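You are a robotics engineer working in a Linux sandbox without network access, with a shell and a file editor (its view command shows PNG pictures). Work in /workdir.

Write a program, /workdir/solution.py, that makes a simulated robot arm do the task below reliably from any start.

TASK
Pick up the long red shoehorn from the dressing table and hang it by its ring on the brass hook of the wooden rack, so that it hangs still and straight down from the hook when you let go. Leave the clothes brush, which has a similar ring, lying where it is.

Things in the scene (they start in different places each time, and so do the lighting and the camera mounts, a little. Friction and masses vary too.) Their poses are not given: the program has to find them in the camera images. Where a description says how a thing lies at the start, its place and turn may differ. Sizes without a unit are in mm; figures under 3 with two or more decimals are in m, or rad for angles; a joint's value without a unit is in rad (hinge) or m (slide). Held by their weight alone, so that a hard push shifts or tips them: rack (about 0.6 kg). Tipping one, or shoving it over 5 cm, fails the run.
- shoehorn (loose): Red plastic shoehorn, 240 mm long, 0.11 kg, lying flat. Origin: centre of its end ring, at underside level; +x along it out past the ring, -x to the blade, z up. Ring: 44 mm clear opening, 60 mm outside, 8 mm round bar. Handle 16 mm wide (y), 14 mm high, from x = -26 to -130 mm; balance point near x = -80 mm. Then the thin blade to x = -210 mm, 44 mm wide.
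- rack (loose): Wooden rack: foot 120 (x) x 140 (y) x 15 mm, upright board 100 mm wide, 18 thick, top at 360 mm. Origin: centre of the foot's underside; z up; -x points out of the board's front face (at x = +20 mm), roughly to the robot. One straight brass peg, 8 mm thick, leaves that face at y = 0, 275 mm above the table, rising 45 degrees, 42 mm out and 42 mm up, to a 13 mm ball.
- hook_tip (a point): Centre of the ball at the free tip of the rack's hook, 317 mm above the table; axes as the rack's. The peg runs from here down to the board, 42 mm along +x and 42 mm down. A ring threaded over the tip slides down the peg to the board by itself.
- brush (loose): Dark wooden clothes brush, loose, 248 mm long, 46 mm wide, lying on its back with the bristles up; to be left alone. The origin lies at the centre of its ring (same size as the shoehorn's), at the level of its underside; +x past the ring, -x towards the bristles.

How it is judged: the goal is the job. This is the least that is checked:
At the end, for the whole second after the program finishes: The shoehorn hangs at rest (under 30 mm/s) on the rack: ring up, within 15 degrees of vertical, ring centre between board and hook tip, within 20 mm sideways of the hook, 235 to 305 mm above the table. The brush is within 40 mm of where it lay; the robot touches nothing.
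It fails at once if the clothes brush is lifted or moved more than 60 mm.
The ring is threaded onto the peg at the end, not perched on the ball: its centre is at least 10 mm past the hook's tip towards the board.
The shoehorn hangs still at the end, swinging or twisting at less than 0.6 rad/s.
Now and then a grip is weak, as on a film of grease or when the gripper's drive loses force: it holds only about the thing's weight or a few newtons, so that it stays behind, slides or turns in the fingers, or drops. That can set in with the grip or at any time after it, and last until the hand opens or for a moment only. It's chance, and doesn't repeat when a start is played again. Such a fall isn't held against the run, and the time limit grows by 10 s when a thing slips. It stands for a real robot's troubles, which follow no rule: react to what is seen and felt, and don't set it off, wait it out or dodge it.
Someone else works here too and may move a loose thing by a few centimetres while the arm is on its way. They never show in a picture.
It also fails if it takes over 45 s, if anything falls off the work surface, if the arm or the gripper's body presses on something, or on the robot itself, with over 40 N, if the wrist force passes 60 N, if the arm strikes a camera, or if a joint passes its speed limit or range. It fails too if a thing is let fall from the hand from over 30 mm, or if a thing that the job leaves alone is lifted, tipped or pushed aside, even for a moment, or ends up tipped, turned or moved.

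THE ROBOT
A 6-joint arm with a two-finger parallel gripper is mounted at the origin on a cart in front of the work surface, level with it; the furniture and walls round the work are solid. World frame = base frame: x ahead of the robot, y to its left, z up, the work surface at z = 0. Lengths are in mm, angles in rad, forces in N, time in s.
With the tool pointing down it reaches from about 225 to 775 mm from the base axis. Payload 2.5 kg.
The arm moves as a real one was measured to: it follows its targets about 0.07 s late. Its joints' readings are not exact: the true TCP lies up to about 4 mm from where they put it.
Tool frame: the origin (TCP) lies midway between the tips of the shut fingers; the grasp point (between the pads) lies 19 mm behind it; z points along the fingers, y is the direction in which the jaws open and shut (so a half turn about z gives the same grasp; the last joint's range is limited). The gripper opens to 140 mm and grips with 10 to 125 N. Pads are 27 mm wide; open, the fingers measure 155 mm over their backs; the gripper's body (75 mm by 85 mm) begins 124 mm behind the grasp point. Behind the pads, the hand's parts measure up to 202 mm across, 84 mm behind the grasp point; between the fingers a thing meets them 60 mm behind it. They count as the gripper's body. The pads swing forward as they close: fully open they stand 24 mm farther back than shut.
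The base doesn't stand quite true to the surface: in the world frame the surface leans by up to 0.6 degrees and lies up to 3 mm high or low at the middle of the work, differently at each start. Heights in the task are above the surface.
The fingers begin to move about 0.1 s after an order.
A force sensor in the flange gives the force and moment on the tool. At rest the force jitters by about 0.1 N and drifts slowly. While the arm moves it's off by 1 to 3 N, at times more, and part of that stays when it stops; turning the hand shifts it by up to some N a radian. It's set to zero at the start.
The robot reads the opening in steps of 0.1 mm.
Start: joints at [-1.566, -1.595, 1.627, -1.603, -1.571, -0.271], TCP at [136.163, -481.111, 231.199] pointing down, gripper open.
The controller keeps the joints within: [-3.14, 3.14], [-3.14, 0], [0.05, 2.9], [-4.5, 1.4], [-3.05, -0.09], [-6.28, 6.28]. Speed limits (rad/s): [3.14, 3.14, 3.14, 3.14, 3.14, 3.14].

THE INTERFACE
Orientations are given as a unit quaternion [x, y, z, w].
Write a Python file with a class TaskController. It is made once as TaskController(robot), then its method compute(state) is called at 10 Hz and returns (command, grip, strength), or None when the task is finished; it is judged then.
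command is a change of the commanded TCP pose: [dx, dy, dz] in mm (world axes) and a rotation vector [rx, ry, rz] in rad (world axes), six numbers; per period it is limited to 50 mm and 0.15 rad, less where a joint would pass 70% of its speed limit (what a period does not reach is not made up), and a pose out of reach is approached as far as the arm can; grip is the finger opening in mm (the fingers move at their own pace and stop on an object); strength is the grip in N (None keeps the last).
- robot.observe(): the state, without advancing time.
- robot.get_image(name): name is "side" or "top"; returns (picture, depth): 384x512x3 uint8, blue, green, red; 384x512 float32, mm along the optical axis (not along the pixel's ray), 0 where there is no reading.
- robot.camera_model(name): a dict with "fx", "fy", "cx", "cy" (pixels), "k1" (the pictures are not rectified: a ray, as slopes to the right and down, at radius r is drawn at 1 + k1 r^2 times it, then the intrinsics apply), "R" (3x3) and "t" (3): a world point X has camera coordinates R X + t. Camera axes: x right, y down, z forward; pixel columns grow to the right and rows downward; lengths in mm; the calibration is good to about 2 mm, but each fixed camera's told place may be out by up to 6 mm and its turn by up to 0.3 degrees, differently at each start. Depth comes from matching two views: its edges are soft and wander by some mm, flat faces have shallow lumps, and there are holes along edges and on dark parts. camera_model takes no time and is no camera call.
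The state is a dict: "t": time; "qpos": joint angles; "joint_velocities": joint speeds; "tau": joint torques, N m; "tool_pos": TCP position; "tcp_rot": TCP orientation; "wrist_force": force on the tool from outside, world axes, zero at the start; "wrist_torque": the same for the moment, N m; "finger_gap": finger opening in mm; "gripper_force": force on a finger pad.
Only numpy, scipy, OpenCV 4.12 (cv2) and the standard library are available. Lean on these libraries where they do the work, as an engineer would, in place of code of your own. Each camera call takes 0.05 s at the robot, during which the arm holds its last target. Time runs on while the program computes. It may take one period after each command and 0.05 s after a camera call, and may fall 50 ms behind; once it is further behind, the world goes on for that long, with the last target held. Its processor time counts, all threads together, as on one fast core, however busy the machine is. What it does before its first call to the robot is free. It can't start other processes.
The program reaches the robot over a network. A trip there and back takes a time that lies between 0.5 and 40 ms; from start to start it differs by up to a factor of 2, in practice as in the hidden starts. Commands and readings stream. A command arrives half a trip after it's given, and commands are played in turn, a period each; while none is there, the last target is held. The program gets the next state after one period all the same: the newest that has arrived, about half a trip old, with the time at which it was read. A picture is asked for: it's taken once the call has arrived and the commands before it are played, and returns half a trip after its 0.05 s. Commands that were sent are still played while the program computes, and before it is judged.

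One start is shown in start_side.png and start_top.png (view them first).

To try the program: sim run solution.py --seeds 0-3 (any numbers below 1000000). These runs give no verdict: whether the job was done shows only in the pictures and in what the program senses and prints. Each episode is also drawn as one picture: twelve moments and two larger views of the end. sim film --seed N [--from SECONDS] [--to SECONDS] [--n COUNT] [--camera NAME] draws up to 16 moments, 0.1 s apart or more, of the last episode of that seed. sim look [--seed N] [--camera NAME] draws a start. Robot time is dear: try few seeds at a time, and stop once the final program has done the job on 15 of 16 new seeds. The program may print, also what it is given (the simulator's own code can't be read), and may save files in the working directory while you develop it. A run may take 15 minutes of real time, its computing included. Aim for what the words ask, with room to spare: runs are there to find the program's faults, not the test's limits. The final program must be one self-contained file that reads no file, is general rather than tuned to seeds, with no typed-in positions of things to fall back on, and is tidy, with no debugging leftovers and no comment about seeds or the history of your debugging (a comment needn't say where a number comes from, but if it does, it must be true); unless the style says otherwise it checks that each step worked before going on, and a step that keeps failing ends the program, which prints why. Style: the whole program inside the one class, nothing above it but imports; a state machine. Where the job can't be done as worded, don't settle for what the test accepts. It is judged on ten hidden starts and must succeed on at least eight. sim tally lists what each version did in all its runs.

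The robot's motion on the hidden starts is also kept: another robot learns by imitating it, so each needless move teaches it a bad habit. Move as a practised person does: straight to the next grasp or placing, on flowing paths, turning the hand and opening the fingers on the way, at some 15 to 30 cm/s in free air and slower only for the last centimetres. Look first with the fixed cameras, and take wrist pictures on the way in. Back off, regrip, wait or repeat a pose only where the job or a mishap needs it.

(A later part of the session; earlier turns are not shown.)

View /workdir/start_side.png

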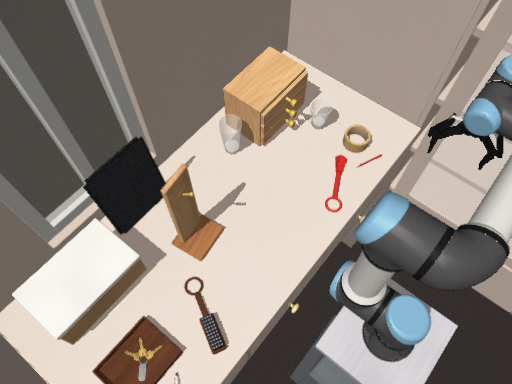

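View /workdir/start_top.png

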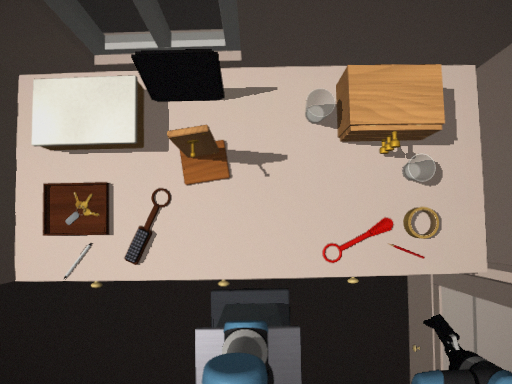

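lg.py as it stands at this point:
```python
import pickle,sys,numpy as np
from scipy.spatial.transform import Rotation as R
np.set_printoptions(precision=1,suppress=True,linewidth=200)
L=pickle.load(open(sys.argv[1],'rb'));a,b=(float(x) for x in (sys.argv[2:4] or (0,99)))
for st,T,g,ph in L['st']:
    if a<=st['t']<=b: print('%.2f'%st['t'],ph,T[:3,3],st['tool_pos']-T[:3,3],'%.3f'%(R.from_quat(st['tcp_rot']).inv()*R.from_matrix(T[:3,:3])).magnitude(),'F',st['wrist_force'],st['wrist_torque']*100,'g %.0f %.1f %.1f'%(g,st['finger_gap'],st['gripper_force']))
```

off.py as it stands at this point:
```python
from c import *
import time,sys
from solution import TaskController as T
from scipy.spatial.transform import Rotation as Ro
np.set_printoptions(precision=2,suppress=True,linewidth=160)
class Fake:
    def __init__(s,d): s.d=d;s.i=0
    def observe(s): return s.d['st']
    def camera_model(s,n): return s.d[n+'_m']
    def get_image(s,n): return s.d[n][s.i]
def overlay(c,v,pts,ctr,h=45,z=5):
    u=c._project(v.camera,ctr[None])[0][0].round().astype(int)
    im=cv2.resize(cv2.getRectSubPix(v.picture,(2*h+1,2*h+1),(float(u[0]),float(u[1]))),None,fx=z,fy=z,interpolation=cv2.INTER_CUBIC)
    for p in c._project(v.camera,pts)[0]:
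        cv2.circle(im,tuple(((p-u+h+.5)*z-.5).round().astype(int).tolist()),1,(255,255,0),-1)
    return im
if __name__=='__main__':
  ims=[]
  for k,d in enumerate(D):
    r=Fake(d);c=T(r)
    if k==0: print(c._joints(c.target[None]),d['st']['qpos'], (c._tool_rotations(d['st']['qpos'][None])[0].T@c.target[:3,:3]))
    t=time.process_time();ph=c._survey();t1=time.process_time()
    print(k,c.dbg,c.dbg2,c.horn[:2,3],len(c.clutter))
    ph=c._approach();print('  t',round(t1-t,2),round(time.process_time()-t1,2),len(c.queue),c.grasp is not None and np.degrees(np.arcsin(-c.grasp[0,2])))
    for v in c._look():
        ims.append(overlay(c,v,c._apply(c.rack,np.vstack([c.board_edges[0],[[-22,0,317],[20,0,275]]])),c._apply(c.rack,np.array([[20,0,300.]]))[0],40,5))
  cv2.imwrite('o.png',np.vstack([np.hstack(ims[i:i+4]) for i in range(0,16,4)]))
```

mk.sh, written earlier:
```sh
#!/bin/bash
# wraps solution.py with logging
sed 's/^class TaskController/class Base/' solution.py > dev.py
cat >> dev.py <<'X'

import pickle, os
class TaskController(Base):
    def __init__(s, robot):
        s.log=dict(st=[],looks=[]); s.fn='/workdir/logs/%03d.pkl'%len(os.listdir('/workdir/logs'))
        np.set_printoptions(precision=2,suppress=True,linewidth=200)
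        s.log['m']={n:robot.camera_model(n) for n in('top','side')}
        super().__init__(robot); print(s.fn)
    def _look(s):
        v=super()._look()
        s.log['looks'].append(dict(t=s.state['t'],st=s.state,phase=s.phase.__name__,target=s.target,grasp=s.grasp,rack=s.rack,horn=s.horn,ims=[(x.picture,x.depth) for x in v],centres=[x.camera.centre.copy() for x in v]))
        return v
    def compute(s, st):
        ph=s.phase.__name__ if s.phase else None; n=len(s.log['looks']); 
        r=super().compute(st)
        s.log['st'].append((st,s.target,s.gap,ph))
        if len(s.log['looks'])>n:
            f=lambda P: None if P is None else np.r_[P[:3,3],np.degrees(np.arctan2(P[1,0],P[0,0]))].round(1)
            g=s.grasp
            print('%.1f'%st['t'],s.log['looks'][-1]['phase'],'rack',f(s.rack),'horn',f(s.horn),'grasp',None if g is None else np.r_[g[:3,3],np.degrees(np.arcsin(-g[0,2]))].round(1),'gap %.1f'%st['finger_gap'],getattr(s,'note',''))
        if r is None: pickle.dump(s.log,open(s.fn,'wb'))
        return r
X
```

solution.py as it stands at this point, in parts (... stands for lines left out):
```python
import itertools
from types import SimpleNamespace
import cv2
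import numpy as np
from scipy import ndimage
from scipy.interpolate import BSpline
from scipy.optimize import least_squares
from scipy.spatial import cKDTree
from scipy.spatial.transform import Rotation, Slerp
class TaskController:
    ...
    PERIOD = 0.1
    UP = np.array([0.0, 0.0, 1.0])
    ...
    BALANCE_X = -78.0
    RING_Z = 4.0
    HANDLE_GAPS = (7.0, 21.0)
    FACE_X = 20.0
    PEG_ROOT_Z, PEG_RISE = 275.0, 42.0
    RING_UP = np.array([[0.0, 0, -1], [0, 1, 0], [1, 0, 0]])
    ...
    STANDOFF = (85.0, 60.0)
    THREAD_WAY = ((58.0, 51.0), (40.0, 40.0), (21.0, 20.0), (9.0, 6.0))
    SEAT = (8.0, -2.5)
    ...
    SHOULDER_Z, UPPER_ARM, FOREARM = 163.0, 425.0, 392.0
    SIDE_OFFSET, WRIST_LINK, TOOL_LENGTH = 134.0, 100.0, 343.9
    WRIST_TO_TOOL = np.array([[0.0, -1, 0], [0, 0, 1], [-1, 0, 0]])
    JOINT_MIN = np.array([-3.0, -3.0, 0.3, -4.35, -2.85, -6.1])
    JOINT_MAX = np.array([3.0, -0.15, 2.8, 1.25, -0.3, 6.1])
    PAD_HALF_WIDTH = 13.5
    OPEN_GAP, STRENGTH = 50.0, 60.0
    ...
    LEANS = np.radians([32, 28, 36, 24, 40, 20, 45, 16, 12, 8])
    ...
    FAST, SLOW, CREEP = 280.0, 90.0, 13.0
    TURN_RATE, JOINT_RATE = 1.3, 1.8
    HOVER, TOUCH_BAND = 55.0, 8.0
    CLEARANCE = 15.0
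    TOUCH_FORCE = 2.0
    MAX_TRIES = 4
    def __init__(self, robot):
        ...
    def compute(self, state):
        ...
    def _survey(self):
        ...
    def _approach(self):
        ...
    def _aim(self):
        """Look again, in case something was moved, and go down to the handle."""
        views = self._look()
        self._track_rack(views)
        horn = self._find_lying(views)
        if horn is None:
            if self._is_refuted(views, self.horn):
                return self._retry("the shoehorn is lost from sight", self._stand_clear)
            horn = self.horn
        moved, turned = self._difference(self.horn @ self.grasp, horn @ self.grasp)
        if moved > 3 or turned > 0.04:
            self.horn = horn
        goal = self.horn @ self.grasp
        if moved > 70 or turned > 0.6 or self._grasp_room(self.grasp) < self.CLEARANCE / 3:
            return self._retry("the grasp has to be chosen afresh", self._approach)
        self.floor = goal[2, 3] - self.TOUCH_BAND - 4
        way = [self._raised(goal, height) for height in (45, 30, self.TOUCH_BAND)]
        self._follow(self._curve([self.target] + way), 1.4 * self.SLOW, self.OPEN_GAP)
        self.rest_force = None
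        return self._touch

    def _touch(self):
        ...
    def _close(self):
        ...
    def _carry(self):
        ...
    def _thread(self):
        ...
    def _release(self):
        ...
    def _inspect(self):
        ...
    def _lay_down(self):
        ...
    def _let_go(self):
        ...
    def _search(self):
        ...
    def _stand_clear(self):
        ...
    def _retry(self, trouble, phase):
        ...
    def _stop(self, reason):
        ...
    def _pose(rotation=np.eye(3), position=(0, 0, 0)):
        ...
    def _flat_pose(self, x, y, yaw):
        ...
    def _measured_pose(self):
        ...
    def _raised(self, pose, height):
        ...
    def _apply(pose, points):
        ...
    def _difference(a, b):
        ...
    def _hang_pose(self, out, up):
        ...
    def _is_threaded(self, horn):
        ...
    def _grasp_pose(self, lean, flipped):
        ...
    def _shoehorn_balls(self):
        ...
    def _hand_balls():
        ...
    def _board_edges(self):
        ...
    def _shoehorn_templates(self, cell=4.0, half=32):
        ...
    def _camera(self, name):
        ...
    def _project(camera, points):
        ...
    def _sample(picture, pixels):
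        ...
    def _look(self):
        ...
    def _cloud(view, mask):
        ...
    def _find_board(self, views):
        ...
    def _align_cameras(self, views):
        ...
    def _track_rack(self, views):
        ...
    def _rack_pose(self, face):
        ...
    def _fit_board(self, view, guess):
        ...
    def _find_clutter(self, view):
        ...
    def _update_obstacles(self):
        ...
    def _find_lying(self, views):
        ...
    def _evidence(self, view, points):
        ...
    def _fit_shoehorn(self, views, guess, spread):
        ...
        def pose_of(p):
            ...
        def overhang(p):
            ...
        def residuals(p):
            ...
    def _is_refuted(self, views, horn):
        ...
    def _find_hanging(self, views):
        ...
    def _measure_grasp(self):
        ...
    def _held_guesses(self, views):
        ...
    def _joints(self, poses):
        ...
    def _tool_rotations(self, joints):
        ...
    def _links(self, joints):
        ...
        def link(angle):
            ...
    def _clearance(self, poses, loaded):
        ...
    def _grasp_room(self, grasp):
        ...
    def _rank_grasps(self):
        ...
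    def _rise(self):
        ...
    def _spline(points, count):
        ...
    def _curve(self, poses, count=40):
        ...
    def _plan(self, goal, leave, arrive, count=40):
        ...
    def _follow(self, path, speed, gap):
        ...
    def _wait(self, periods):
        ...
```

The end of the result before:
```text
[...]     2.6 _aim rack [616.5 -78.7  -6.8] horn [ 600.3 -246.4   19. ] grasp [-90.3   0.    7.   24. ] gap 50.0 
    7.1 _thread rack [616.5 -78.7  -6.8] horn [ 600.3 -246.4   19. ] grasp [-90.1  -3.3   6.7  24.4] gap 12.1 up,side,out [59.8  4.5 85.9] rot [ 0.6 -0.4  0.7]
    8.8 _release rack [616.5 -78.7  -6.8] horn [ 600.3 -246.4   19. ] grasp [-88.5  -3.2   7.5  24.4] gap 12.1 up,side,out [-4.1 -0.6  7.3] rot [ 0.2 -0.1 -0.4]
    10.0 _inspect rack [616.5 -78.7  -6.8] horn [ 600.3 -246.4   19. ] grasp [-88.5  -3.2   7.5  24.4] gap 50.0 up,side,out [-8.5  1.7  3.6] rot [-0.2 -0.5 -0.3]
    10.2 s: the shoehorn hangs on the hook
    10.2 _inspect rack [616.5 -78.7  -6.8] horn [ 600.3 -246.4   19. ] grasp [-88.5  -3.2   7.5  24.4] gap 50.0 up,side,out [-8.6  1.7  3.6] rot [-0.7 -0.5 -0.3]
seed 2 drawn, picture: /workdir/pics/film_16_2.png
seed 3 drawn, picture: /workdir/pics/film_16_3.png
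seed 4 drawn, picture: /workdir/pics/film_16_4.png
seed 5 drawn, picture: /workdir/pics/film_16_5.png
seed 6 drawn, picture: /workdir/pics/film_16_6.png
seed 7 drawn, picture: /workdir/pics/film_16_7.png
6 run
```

```bash
cd /workdir; python3 lg.py logs/0977.pkl 3.5 11.8; sim film --seed 5 --from 4.5 --to 9.5 --n 12
```

```text
3.52 _touch [ 537.3 -362.6   14. ] [-0.1  0.1  2.3] 0.000 F [-4.3  1.6 -3.9] [ 78.5 114.   11.3] g 50 50.0 0.0
3.62 _touch [ 537.3 -362.6   12.7] [-0.   0.   2.3] 0.000 F [-4.7  1.5 -3.4] [ 76.4 112.9  11.4] g 50 50.0 0.0
3.72 _touch [ 537.3 -362.6   11.4] [-0.   0.   2.3] 0.000 F [-4.4  1.4 -3.4] [ 76.7 111.5  11.2] g 50 50.0 0.0
3.82 _touch [ 537.3 -362.6   10.1] [0.  0.  2.4] 0.000 F [-4.5  1.2 -3.8] [ 75.5 112.1  11.1] g 50 50.0 0.0
3.92 _touch [ 537.3 -362.6    8.8] [ 0.  -0.   2.4] 0.000 F [-4.5  1.1 -3.4] [ 74.8 112.7  11.2] g 50 50.0 0.0
4.02 _touch [ 537.3 -362.6    7.5] [ 0.  -0.   2.4] 0.000 F [-4.2  1.3 -3.1] [ 76.2 112.4  10.7] g 50 50.0 0.0
4.12 _touch [ 537.3 -362.6    6.2] [ 0.  -0.   2.4] 0.000 F [-4.5  1.3 -3.1] [ 76.8 111.3  11.4] g 50 50.0 0.0
4.22 _touch [ 537.3 -362.6    4.9] [-0.  -0.   2.4] 0.000 F [-4.3  1.1 -3.1] [ 74.7 112.   11.5] g 50 50.0 0.0
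4.32 _touch [ 537.3 -362.6    3.6] [ 0.  -0.   2.4] 0.000 F [-4.7  1.2 -3.4] [ 76.8 112.4  11. ] g 50 50.0 0.0
4.42 _touch [ 537.3 -362.6    2.3] [ 0.  -0.   2.4] 0.000 F [-4.2  1.5 -2.8] [ 77.4 109.7  11.1] g 50 50.0 0.0
4.52 _touch [ 537.3 -362.6    1. ] [ 0.  -0.   2.4] 0.000 F [-4.4  1.5 -2.8] [ 79.5 110.3  11.5] g 50 50.0 0.0
4.62 _touch [ 537.3 -362.6   -0.3] [ 0.  -0.   2.4] 0.000 F [-4.1  1.5 -2.9] [ 76.5 109.   11.2] g 50 50.0 0.0
4.72 _touch [ 537.3 -362.6   -1.6] [-0.  -0.   2.4] 0.000 F [-4.2  1.4 -2.9] [ 77.1 109.3  10.6] g 50 50.0 0.0
4.82 _touch [ 537.3 -362.6    2.6] [ 0.1 -0.1 -3. ] 0.000 F [-5.8  3.   0.7] [73.3 97.7 12.3] g 0 50.0 2.2
4.92 _close [ 537.3 -362.6    2.6] [ 0.1 -0.1 -2.7] 0.001 F [-5.1  2.  -2.6] [ 83.1 117.4  11.8] g 0 50.0 0.7
5.02 _close [ 537.3 -362.6    2.6] [ 0.1 -0.1 -0.2] 0.000 F [-4.1  1.8 -3.2] [ 74.5 108.4  12.7] g 0 31.9 0.0
5.12 _close [ 537.3 -362.4    4.8] [ 0.2 -0.3 -1.8] 0.002 F [-4.9  2.3 -0.8] [56.1 87.8 12.7] g 0 12.0 59.9
5.22 _thread [ 537.3 -362.    11.6] [ 0.  -0.5 -8.4] 0.006 F [-4.3  1.5 -4.8] [ 94.3 128.9  12.3] g 0 12.0 59.6
5.32 _thread [ 537.2 -360.5   25. ] [ -0.1  -1.7 -19. ] 0.022 F [-4.2  1.6 -5.7] [ 93.7 129.7  11.5] g 0 12.0 59.5
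5.42 _thread [ 536.8 -355.3   44.6] [  0.2  -6.2 -30.6] 0.076 F [-3.8  1.4 -6.2] [ 94.2 133.8  11.4] g 0 12.0 59.5
5.52 _thread [ 536.3 -346.7   63.1] [  0.7 -12.5 -34.5] 0.160 F [-4.7  1.  -5.9] [ 87.8 132.2   9.2] g 0 12.0 59.6
5.62 _thread [ 535.5 -336.2   77.9] [  1.2 -17.3 -30.1] 0.213 F [-4.3  0.3 -5.5] [ 79.  129.8   7.4] g 0 12.0 59.6
5.72 _thread [ 534.7 -324.3   90.7] [  1.5 -20.4 -25.1] 0.226 F [-5.1  1.1 -4. ] [ 78.8 131.1   8.3] g 0 12.0 59.6
5.82 _thread [ 533.8 -310.6  102.4] [  1.6 -23.3 -22.2] 0.228 F [-5.6 -0.6 -3.1] [ 78.8 139.1   6.9] g 0 12.0 59.6
5.92 _thread [ 532.8 -295.3  113.1] [  1.8 -26.3 -20.2] 0.228 F [-6.4 -0.9 -4.2] [ 74.9 147.6   4.6] g 0 12.0 59.6
6.02 _thread [ 531.6 -278.3  122.8] [  2.  -29.3 -18.5] 0.228 F [-6.1 -1.2 -5.4] [ 75.2 152.1   2.8] g 0 12.0 59.6
6.12 _thread [ 530.4 -260.   131.7] [  2.2 -32.  -16.9] 0.228 F [-6.  -1.3 -5.9] [ 68.9 154.3   0.7] g 0 12.0 59.6
6.22 _thread [ 529.  -240.5  139.9] [  2.3 -34.4 -15.6] 0.228 F [-6.9 -2.5 -4.7] [ 64.9 158.1  -0.8] g 0 12.0 59.6
6.32 _thread [ 527.6 -219.9  147.6] [  2.5 -36.4 -14.5] 0.228 F [-7.5 -2.2 -5.2] [ 66.1 163.7  -2.4] g 0 12.0 59.6
6.42 _thread [ 526.2 -198.4  154.7] [  2.6 -38.1 -13.5] 0.228 F [-6.1 -3.  -4.8] [ 65.  167.8  -5. ] g 0 12.0 59.6
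6.52 _thread [ 524.7 -176.1  161.5] [  2.7 -39.6 -12.7] 0.228 F [-6.  -4.2 -5. ] [ 59.  170.7  -6.7] g 0 12.0 59.6
6.62 _thread [ 523.1 -153.3  168. ] [  2.8 -40.8 -12.1] 0.228 F [-5.9 -3.6 -4.9] [ 55.  171.9  -9.4] g 0 12.0 59.6
6.72 _thread [ 521.5 -130.1  174.3] [  2.9 -41.6 -11.7] 0.228 F [-6.9 -5.  -2.9] [ 53.1 175.8 -11.8] g 0 12.0 59.6
6.82 _thread [ 520.  -106.7  180.5] [  2.9 -42.2 -11.5] 0.228 F [-6.3 -5.  -4.1] [ 50.4 179.1 -15.6] g 0 12.0 59.6
6.92 _thread [518.4 -83.3 186.7] [  2.9 -42.4 -11.5] 0.228 F [-5.8 -5.3 -4.3] [ 48.9 178.4 -17. ] g 0 12.0 59.6
7.02 _thread [516.9 -60.  192.9] [  2.9 -42.3 -11.4] 0.228 F [-4.8 -5.8 -3.9] [ 45.6 181.9 -19.2] g 0 12.0 59.6
7.12 _thread [515.6 -37.1 199. ] [  2.6 -41.8 -11.3] 0.228 F [-6.4 -6.8 -3.1] [ 43.8 184.5 -22.7] g 0 12.0 59.6
7.22 _thread [514.5 -14.7 205. ] [  2.3 -41.  -11.1] 0.228 F [-5.3 -6.2 -2.7] [ 43.4 186.8 -25.7] g 0 12.0 59.6
7.32 _thread [513.6   7.  210.7] [  1.8 -39.8 -10.8] 0.228 F [-5.2 -5.7 -1.9] [ 41.5 185.2 -27.2] g 0 12.0 59.6
7.42 _thread [513.2  27.6 216.3] [  1.2 -38.2 -10.4] 0.228 F [-5.3 -6.4 -1.8] [ 41.4 187.9 -29.5] g 0 12.0 59.6
7.52 _thread [513.3  47.  221.5] [  0.4 -36.2  -9.9] 0.228 F [-4.6 -5.6 -2. ] [ 39.9 187.5 -31.8] g 0 15.1 13.5
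7.62 _thread [513.9  65.1 226.3] [ -0.5 -33.9  -9.3] 0.228 F [-4.4 -7.  -2.5] [ 39.6 189.3 -32.6] g 0 15.1 12.5
7.72 _thread [515.1  81.6 230.8] [ -1.6 -31.3  -8.6] 0.228 F [-3.9 -5.6 -1.9] [ 36.4 191.  -34.6] g 0 15.1 12.4
7.82 _thread [517.   96.2 234.8] [ -2.8 -28.   -7.8] 0.228 F [-4.2 -5.7 -2.5] [ 37.8 192.3 -35.7] g 0 15.1 12.4
7.92 _thread [519.8 108.6 238.2] [ -4.3 -24.3  -6.8] 0.228 F [-2.7 -5.4 -1.8] [ 33.2 192.7 -36.6] g 0 15.1 12.4
8.02 _thread [523.4 118.8 241.1] [ -5.8 -20.4  -5.8] 0.228 F [-3.  -3.9 -1.6] [ 33.  192.8 -34.7] g 0 15.1 12.4
8.12 _thread [527.7 126.2 243.2] [ -7.2 -15.7  -4.7] 0.217 F [-3.4 -5.5 -1.8] [ 32.5 196.8 -38.4] g 0 15.1 12.4
8.22 _thread [532.5 130.6 244.6] [ -8.2 -10.5  -3.3] 0.189 F [-3.7 -4.5 -2.4] [ 31.7 197.9 -35.1] g 0 15.1 12.4
8.32 _thread [537.2 132.6 245.3] [-8.6 -5.8 -2.1] 0.141 F [-3.3 -4.  -1.2] [ 25.6 196.4 -34.9] g 0 15.1 12.5
8.42 _thread [541.5 132.8 245.5] [-8.2 -1.9 -1.1] 0.085 F [-3.6 -3.5 -2. ] [ 25.9 198.9 -32.1] g 0 15.1 12.4
8.52 _thread [543.  132.8 245.6] [-5.1 -0.3 -0.6] 0.039 F [-4.  -3.4 -1.7] [ 23.7 198.9 -33.5] g 0 15.1 12.4
8.62 _thread [543.  132.8 245.6] [-1.5 -0.1 -0.4] 0.011 F [-3.6 -3.  -1.7] [ 21.3 199.1 -36.1] g 0 15.1 12.4
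8.72 _thread [543.2 132.7 246. ] [-0.4  0.1 -0.7] 0.017 F [-3.3 -3.6 -1.4] [ 22.1 198.7 -35. ] g 0 15.1 12.4
8.95 _thread [543.8 132.2 247.2] [-0.8  0.6 -1.6] 0.060 F [-4.1 -3.2 -1. ] [ 22.8 196.6 -36. ] g 0 15.1 12.4
9.05 _thread [544.6 131.6 248.7] [-1.   0.9 -2. ] 0.096 F [-3.9 -3.2 -0.8] [ 23.4 192.  -33.9] g 0 15.1 12.4
9.15 _thread [545.4 131.  250.2] [-1.   1.1 -2.5] 0.090 F [-4.2 -3.  -0.9] [ 26.4 202.9 -34.2] g 0 15.1 12.4
9.25 _thread [546.5 130.2 252.3] [-1.6  1.3 -3.7] 0.036 F [-5.  -3.  -2.4] [ 31.8 221.9 -35.8] g 0 11.6 64.9
9.35 _thread [546.5 130.2 252.3] [-0.9  0.6 -2.8] 0.006 F [-5.  -2.9 -3.2] [ 34.4 233.9 -38.1] g 0 11.6 64.9
9.45 _thread [548.6 130.  251.7] [-2.1  0.3 -0.1] 0.002 F [-5.1 -3.2 -2.5] [ 33.4 215.2 -39. ] g 0 11.6 64.9
9.68 _release [554.7 129.2 249.9] [-7.6  1.   2.1] 0.003 F [-5.2 -3.3 -2.4] [ 33.7 221.2 -38.3] g 0 11.6 64.9
9.78 _release [562.7 128.1 247.2] [-12.8   1.7   4. ] 0.004 F [-5.1 -3.6 -2.2] [ 35.2 218.9 -36.1] g 0 11.6 64.9
9.88 _release [570.7 127.1 244.2] [-14.4   2.    5.1] 0.006 F [-6.  -2.8 -2.1] [ 35.  220.  -39.7] g 0 11.6 64.9
9.98 _release [578.4 126.1 240.6] [-14.2   1.9   5.9] 0.007 F [-5.1 -3.1 -2.2] [ 34.7 218.6 -38.2] g 0 11.6 64.9
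10.08 _release [585.7 125.1 236.3] [-13.6   1.8   7.1] 0.009 F [-5.4 -3.5 -2.1] [ 35.5 218.3 -39.4] g 0 11.6 64.9
10.18 _release [592.4 124.2 231.1] [-12.7   1.7   8.6] 0.011 F [-4.8 -2.8 -1.9] [ 33.3 216.6 -40.2] g 0 11.6 64.9
10.28 _release [598.7 123.3 225.3] [-11.8   1.6   9.8] 0.012 F [-5.4 -3.8 -2.8] [ 34.7 218.5 -39.1] g 0 11.6 64.9
10.38 _release [604.7 122.5 219.2] [-11.1   1.5  10.6] 0.013 F [-5.4 -3.2 -2.4] [ 34.2 218.  -38.9] g 0 11.6 64.9
10.48 _release [610.5 121.7 212.9] [-10.6   1.5  11.1] 0.010 F [-5.2 -2.9 -2.6] [ 34.8 220.7 -36.9] g 0 11.6 64.9
10.58 _release [616.  121.  206.4] [-10.2   1.4  11.4] 0.004 F [-5.1 -3.5 -2.5] [ 35.1 221.8 -39.8] g 0 11.6 64.9
10.68 _release [620.6 120.3 199.2] [-9.1  1.2 12.2] 0.001 F [-5.8 -2.7 -2.8] [ 34.1 222.  -40. ] g 0 11.6 64.9
10.78 _release [622.7 120.  193.2] [-6.   0.8 11.6] 0.001 F [-4.7 -3.  -2.1] [ 33.3 216.8 -40.1] g 0 11.6 64.9
10.88 _release [623.1 120.  191.1] [-2.3  0.3  6.8] 0.001 F [-5.3 -3.6 -2.3] [ 35.2 221.8 -39.6] g 0 11.6 64.9
10.98 _release [623.1 120.  191.1] [-0.5 -0.   1.5] 0.001 F [-5.  -2.9 -2.7] [ 33.9 228.9 -38.4] g 0 11.6 64.9
11.08 _release [623.1 120.  191.1] [-0.1 -0.  -0.3] 0.001 F [-4.8 -3.  -2.5] [ 35.5 226.7 -38. ] g 19 11.6 64.9
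11.32 _inspect [623.1 120.  191.1] [-0.   0.  -0.2] 0.001 F [-4.9 -3.1 -2.5] [ 34.9 221.7 -38.7] g 20 11.6 64.9
11.42 _inspect [623.1 120.  191.1] [-0.  -0.  -0.1] 0.000 F [-4.9 -2.9 -1.4] [ 30.5 188.7 -37.7] g 23 18.9 0.0
11.52 _inspect [623.1 120.  191.1] [-0. -0. -0.] 0.000 F [-5.1 -3.  -1.5] [ 30.7 188.8 -38.2] g 32 20.0 0.0
11.62 _inspect [619.4 120.5 192.5] [ 3.7 -0.5 -1.4] 0.000 F [-4.9 -3.1 -1.3] [ 30.1 188.7 -37.7] g 50 22.9 0.0
11.72 _inspect [608.2 122.1 196.6] [13.9 -2.  -5.3] 0.000 F [-4.8 -3.4 -1.5] [ 29.9 189.1 -38. ] g 50 31.9 0.0
picture: /workdir/pics/part_0_5.png
```

```bash
cd /workdir; sed -i 's/self.floor = goal\[2, 3\] - self.TOUCH_BAND - 4/self.floor = goal[2, 3] - 18/; s/55.0, 8.0/55.0, 6.5/' solution.py; cat > mc.py <<'E'
from off import *
import collections,io,contextlib
rng=np.random.default_rng(1);C=[]
for d in D:
    c=T(Fake(d));c._survey();C.append(c)
res=collections.Counter();n=0;dur=[];tt=[]
while n<400:
    c=C[rng.integers(8)];c.target=c.home;c.holding=False;c.queue=[];c.state=dict(D[0]['st'])
    c.rack=c._flat_pose(rng.uniform(550,725),rng.uniform(-120,130),rng.uniform(-.3,.3))
    c.horn=c._flat_pose(rng.uniform(380,600),rng.uniform(-400,350),rng.uniform(-3.14,3.14))@c._pose(position=(90,0,0))
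    c._update_obstacles();P=c._apply(c.horn,c.horn_balls[:,:3])
    if c.obstacles.query(P)[0].min()<45 or P[:,0].min()<320: continue
    n+=1;info=(c.rack[:2,3].round(),round(np.arctan2(c.rack[1,0],c.rack[0,0]),2),c.horn[:2,3].round(),round(np.degrees(np.arctan2(c.horn[1,0],c.horn[0,0]))))
    with contextlib.redirect_stdout(io.StringIO()): ph=c._approach()
    if ph is None: res['nograsp' if not c._rank_grasps() else 'nopath']+=1;print('A',info);continue
    Q=np.array([q[0] for q in c.queue]);q6=np.unwrap(np.r_[-.27,c._joints(Q)[:,5]]);r1=c._clearance(Q,False).min();n1=len(Q)
    c.state['qpos']=np.r_[np.zeros(5),q6[-1]];c.target=c.horn@c.grasp;c.queue=[];c.holding=True
    t=time.process_time()
    with contextlib.redirect_stdout(io.StringIO()): ph=c._carry()
    tt.append(time.process_time()-t)
    if ph is None: res['nocarry']+=1;print('C',info);continue
    Q=np.array([q[0] for q in c.queue]);r2=c._clearance(Q[4:],True).min();J=np.unwrap(c._joints(Q),axis=0)
    dur.append((n1,len(Q),r1,r2,abs(np.diff(J,axis=0)).max()*10,Q[:,2,3].max(),Q[:,0,3].min(),abs(J[-1,5]-J[0,5]+q6[-1])));res[round(np.degrees(np.arcsin(-c.grasp[0,2])))]+=1
print(res);print(np.percentile(dur,[0,2,10,50,90,98,100],axis=0),max(tt))
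E
OMP_NUM_THREADS=1 python3 mc.py
```

```bash
cd /workdir; ./mk.sh; sim run dev.py --seeds 8-17 > r.txt; grep -v -e _survey -e _inspect -e drawn r.txt | sed 's/peaks (.*limit)//; s/rack \[[^]]*\] horn//' | cut -c1-190
```

```text
A (array([662.,  93.]), np.float64(0.06), array([527., 235.]), 3)
A (array([559.,  37.]), np.float64(-0.11), array([ 534., -125.]), 68)
A (array([560., -98.]), np.float64(0.19), array([ 614., -235.]), 31)
A (array([593.,  36.]), np.float64(-0.28), array([645., 227.]), 17)
A (array([577.,   7.]), np.float64(-0.09), array([595., 146.]), -11)
Counter({32: 355, 28: 20, 24: 10, 'nograsp': 5, 12: 3, 16: 2, 8: 2, 45: 1, 36: 1, 40: 1})
[[ 17.    21.    13.98   1.9    0.87 243.63 381.92   0.  ]
 [ 19.    21.88  25.32  28.49   0.91 244.67 394.73   0.01]
 [ 21.    22.    36.82  32.16   1.01 245.55 411.36   0.07]
 [ 26.    25.   155.58  32.8    1.33 245.55 467.21   0.5 ]
 [ 35.    29.   155.58  32.8    1.72 245.55 544.05   3.34]
 [ 39.    32.   155.58  32.8    1.78 245.55 578.9    3.79]
 [ 41.    34.   172.7   32.8    1.8  349.31 596.     4.35]] 0.11833407999999856
```

```text
seed 8: ran (18.19 s, 0.68 s of it while the program computed)
  : {'wrist_N': 6.8, 'joint_speed': 0.54}; upsets: ['shoehorn was moved 16 mm at 3.3 s']
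  printed:
    /workdir/logs/2726.pkl
    3.9 _aim  [552.  256.8 -14.3] grasp [-89.4   0.    8.7  32. ] gap 50.0 
    8.5 _thread  [552.  256.8 -14.3] grasp [-94.1   4.7   8.7  32.9] gap 12.0 up,side,out [64.8 -2.8 86.4] rot [-0.2 -0.9  1.2]
    10.2 _release  [552.  256.8 -14.3] grasp [-98.1   4.    6.9  32.6] gap 12.0 up,side,out [1.5 0.7 9.4] rot [-0.5  0.2 -0. ]
    11.7 s: the shoehorn does not hang on the hook; trying again
    11.7 s: the shoehorn is lost from sight; trying again
    11.7 _search  [552.  256.8 -14.3] grasp [-98.1   4.    6.9  32.6] gap 50.0 nofit
    15.0 s: the shoehorn is lost from sight; trying again
    15.0 _search  [552.  256.8 -14.3] grasp [-98.1   4.    6.9  32.6] gap 50.0 nofit
    15.8 s: the shoehorn is lost from sight; trying again
    15.8 _search  [552.  256.8 -14.3] grasp [-98.1   4.    6.9  32.6] gap 50.0 nofit
    16.6 s: giving up: the shoehorn is lost from sight
    16.6 _search  [552.  256.8 -14.3] grasp [-98.1   4.    6.9  32.6] gap 50.0 nofit
seed 9: ran (13.58 s, 0.33 s of it while the program computed)
  : {'wrist_N': 32.16, 'joint_speed': 0.39}; upsets: ['shoehorn was moved 22 mm at 2.8 s']
  printed:
    /workdir/logs/0200.pkl
    3.9 _aim  [ 417.2  148.5 -126.3] grasp [-89.4   0.    8.7  32. ] gap 50.0 
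    9.0 _thread  [ 417.2  148.5 -126.3] grasp [-104.3  -11.1   10.1   33.4] gap 12.1 up,side,out [75.3  8.6 85.9] rot [-0.9 -1.4 -1.3]
    10.7 _release  [ 417.2  148.5 -126.3] grasp [-104.3  -10.3    8.9   32.9] gap 12.1 up,side,out [-2.6 -1.   8.2] rot [-0.4  0.5 -0.1]
    12.2 s: the shoehorn hangs on the hook
seed 10: ran (11.06 s, 0.68 s of it while the program computed)
  : {'wrist_N': 16.66, 'joint_speed': 0.49}
  printed:
    /workdir/logs/7494.pkl
    2.5 _aim  [ 473.6 -268.4  -41. ] grasp [-89.4   0.    8.7  32. ] gap 50.0 
    6.7 _thread  [ 473.6 -268.4  -41. ] grasp [-95.7  -5.2   6.6  31.9] gap 12.1 up,side,out [66.2  6.2 86.9] rot [-0.2  0.1  0.6]
    8.3 s: the ring is not seen on the peg; trying again
    8.3 _release  [ 473.6 -268.4  -41. ] grasp [-95.7  -5.2   6.6  31.9] gap 12.1 nofit
    8.7 s: the ring is not seen on the peg; trying again
    8.7 _release  [ 473.6 -268.4  -41. ] grasp [-95.7  -5.2   6.6  31.9] gap 12.1 nofit
    9.1 s: the ring is not seen on the peg; trying again
    9.1 _release  [ 473.6 -268.4  -41. ] grasp [-95.7  -5.2   6.6  31.9] gap 12.1 nofit
    9.5 s: giving up: the ring is not seen on the peg
    9.5 _release  [ 473.6 -268.4  -41. ] grasp [-95.7  -5.2   6.6  31.9] gap 12.1 nofit
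seed 11: ran (14.42 s, 0.42 s of it while the program computed)
  : {'wrist_N': 15.39, 'joint_speed': 0.38}
  printed:
    /workdir/logs/2542.pkl
    3.9 _aim  [447.8 245.2 169.7] grasp [-89.4   0.    8.7  32. ] gap 50.0 
    9.5 _thread  [447.8 245.2 169.7] grasp [-93.   -2.4   7.3  31.9] gap 12.0 up,side,out [63.6  2.1 86.2] rot [ 0.8  0.1 -0.3]
    11.2 _release  [447.8 245.2 169.7] grasp [-94.1  -2.6   6.8  32.1] gap 12.0 up,side,out [-1.4  0.4  8.8] rot [-0.7 -0.2  0.2]
    12.4 s: the shoehorn does not hang on the hook; trying again
    12.9 s: the shoehorn hangs on the hook
seed 12: ran (12.12 s, 0.3 s of it while the program computed)
  : {'wrist_N': 8.62, 'joint_speed': 0.5}
  printed:
    /workdir/logs/4089.pkl
    2.9 _aim  [ 545.5 -307.7 -112. ] grasp [-89.4   0.    8.7  32. ] gap 50.0 
    7.5 _thread  [ 545.5 -307.7 -112. ] grasp [-96.2  -4.8   5.5  31.5] gap 12.0 up,side,out [66.7  4.9 87.4] rot [ 1.3  0.5 -0.1]
    9.2 _release  [ 545.5 -307.7 -112. ] grasp [-95.7  -5.    6.9  31.9] gap 12.0 up,side,out [-2.9  0.   7.2] rot [-0.5 -0.4 -0.1]
    10.7 s: the shoehorn hangs on the hook
seed 13: ran (12.59 s, 0.33 s of it while the program computed)
  : {'wrist_N': 7.63, 'joint_speed': 0.34}; upsets: ['shoehorn was moved 32 mm at 1.6 s']
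  printed:
    /workdir/logs/8237.pkl
    3.0 _aim  [ 425.6 -157.8 -142.6] grasp [-89.4   0.    8.7  32. ] gap 50.0 
    8.0 _thread  [ 425.6 -157.8 -142.6] grasp [-93.4  -2.8   6.4  31.8] gap 12.0 up,side,out [64.   2.3 86.9] rot [-0.2  0.2 -0.3]
    9.7 _release  [ 425.6 -157.8 -142.6] grasp [-93.   -3.1   6.5  31.6] gap 12.0 up,side,out [-2.9  0.4  7.5] rot [-1.3  0.2  0.2]
    11.1 s: the shoehorn hangs on the hook
seed 14: ran (13.68 s, 0.28 s of it while the program computed)
  : {'wrist_N': 27.43, 'joint_speed': 0.5}
  printed:
    /workdir/logs/4528.pkl
    3.7 _aim  [ 472.4  139.2 -166.9] grasp [-89.4   0.    8.7  32. ] gap 50.0 
    9.1 _thread  [ 472.4  139.2 -166.9] grasp [-93.6  -5.1   8.9  32.2] gap 12.0 up,side,out [64.1  6.  85.1] rot [ 0.1 -0.2  0.5]
    10.8 _release  [ 472.4  139.2 -166.9] grasp [-93.4  -4.9   8.9  32.3] gap 12.0 up,side,out [-2.7 -0.2  8.2] rot [ 0.  -0.1  0. ]
    12.2 s: the shoehorn hangs on the hook
seed 15: ran (13.34 s, 0.35 s of it while the program computed)
  : {'wrist_N': 11.52, 'joint_speed': 0.32}
  printed:
    /workdir/logs/1342.pkl
    3.9 _aim  [465.4 252.7  98.8] grasp [-89.4   0.    8.7  32. ] gap 50.0 
    8.7 _thread  [465.4 252.7  98.8] grasp [-89.7  -5.2   3.1  32.3] gap 12.0 up,side,out [60.3  3.4 91.1] rot [ 0.2 -0.3 -1.2]
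    10.4 _release  [465.4 252.7  98.8] grasp [-88.7  -4.1   1.8  31.5] gap 12.0 up,side,out [-3.6  0.1  8. ] rot [-0.4  0.8  0.8]
    11.9 s: the shoehorn hangs on the hook
seed 16: ran (11.42 s, 0.28 s of it while the program computed)
  : {'wrist_N': 21.96, 'joint_speed': 0.35}; upsets: ['shoehorn was moved 20 mm at 1.7 s']
  printed:
    /workdir/logs/1213.pkl
    2.5 _aim  [ 533.4 -196.1   85.2] grasp [-89.4   0.    8.7  32. ] gap 50.0 
    6.9 _thread  [ 533.4 -196.1   85.2] grasp [-93.6   4.4  11.3  32.6] gap 12.0 up,side,out [64.3 -3.5 83.3] rot [ 0.7 -0.6  0.5]
    8.6 _release  [ 533.4 -196.1   85.2] grasp [-95.2   3.6  10.5  32.6] gap 12.0 up,side,out [-0.8  1.3  8.7] rot [-0.4 -0.   0.3]
    10.0 s: the shoehorn hangs on the hook
seed 17: ran (12.85 s, 0.28 s of it while the program computed)
  : {'wrist_N': 6.26, 'joint_speed': 0.53}
  printed:
    /workdir/logs/4910.pkl
    3.9 _aim  [540.8 290.7  -1.5] grasp [-89.4   0.    8.7  32. ] gap 50.0 
    8.3 _thread  [540.8 290.7  -1.5] grasp [-93.6   1.2   6.6  32.6] gap 12.0 up,side,out [64.2  0.  88. ] rot [ 0.2 -0.6  0.8]
    10.0 _release  [540.8 290.7  -1.5] grasp [-95.8   0.5   5.5  32.4] gap 12.0 up,side,out [-0.3  0.7  8.9] rot [-0.7  0.1  0. ]
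    11.4 s: the shoehorn hangs on the hook
10 run
```

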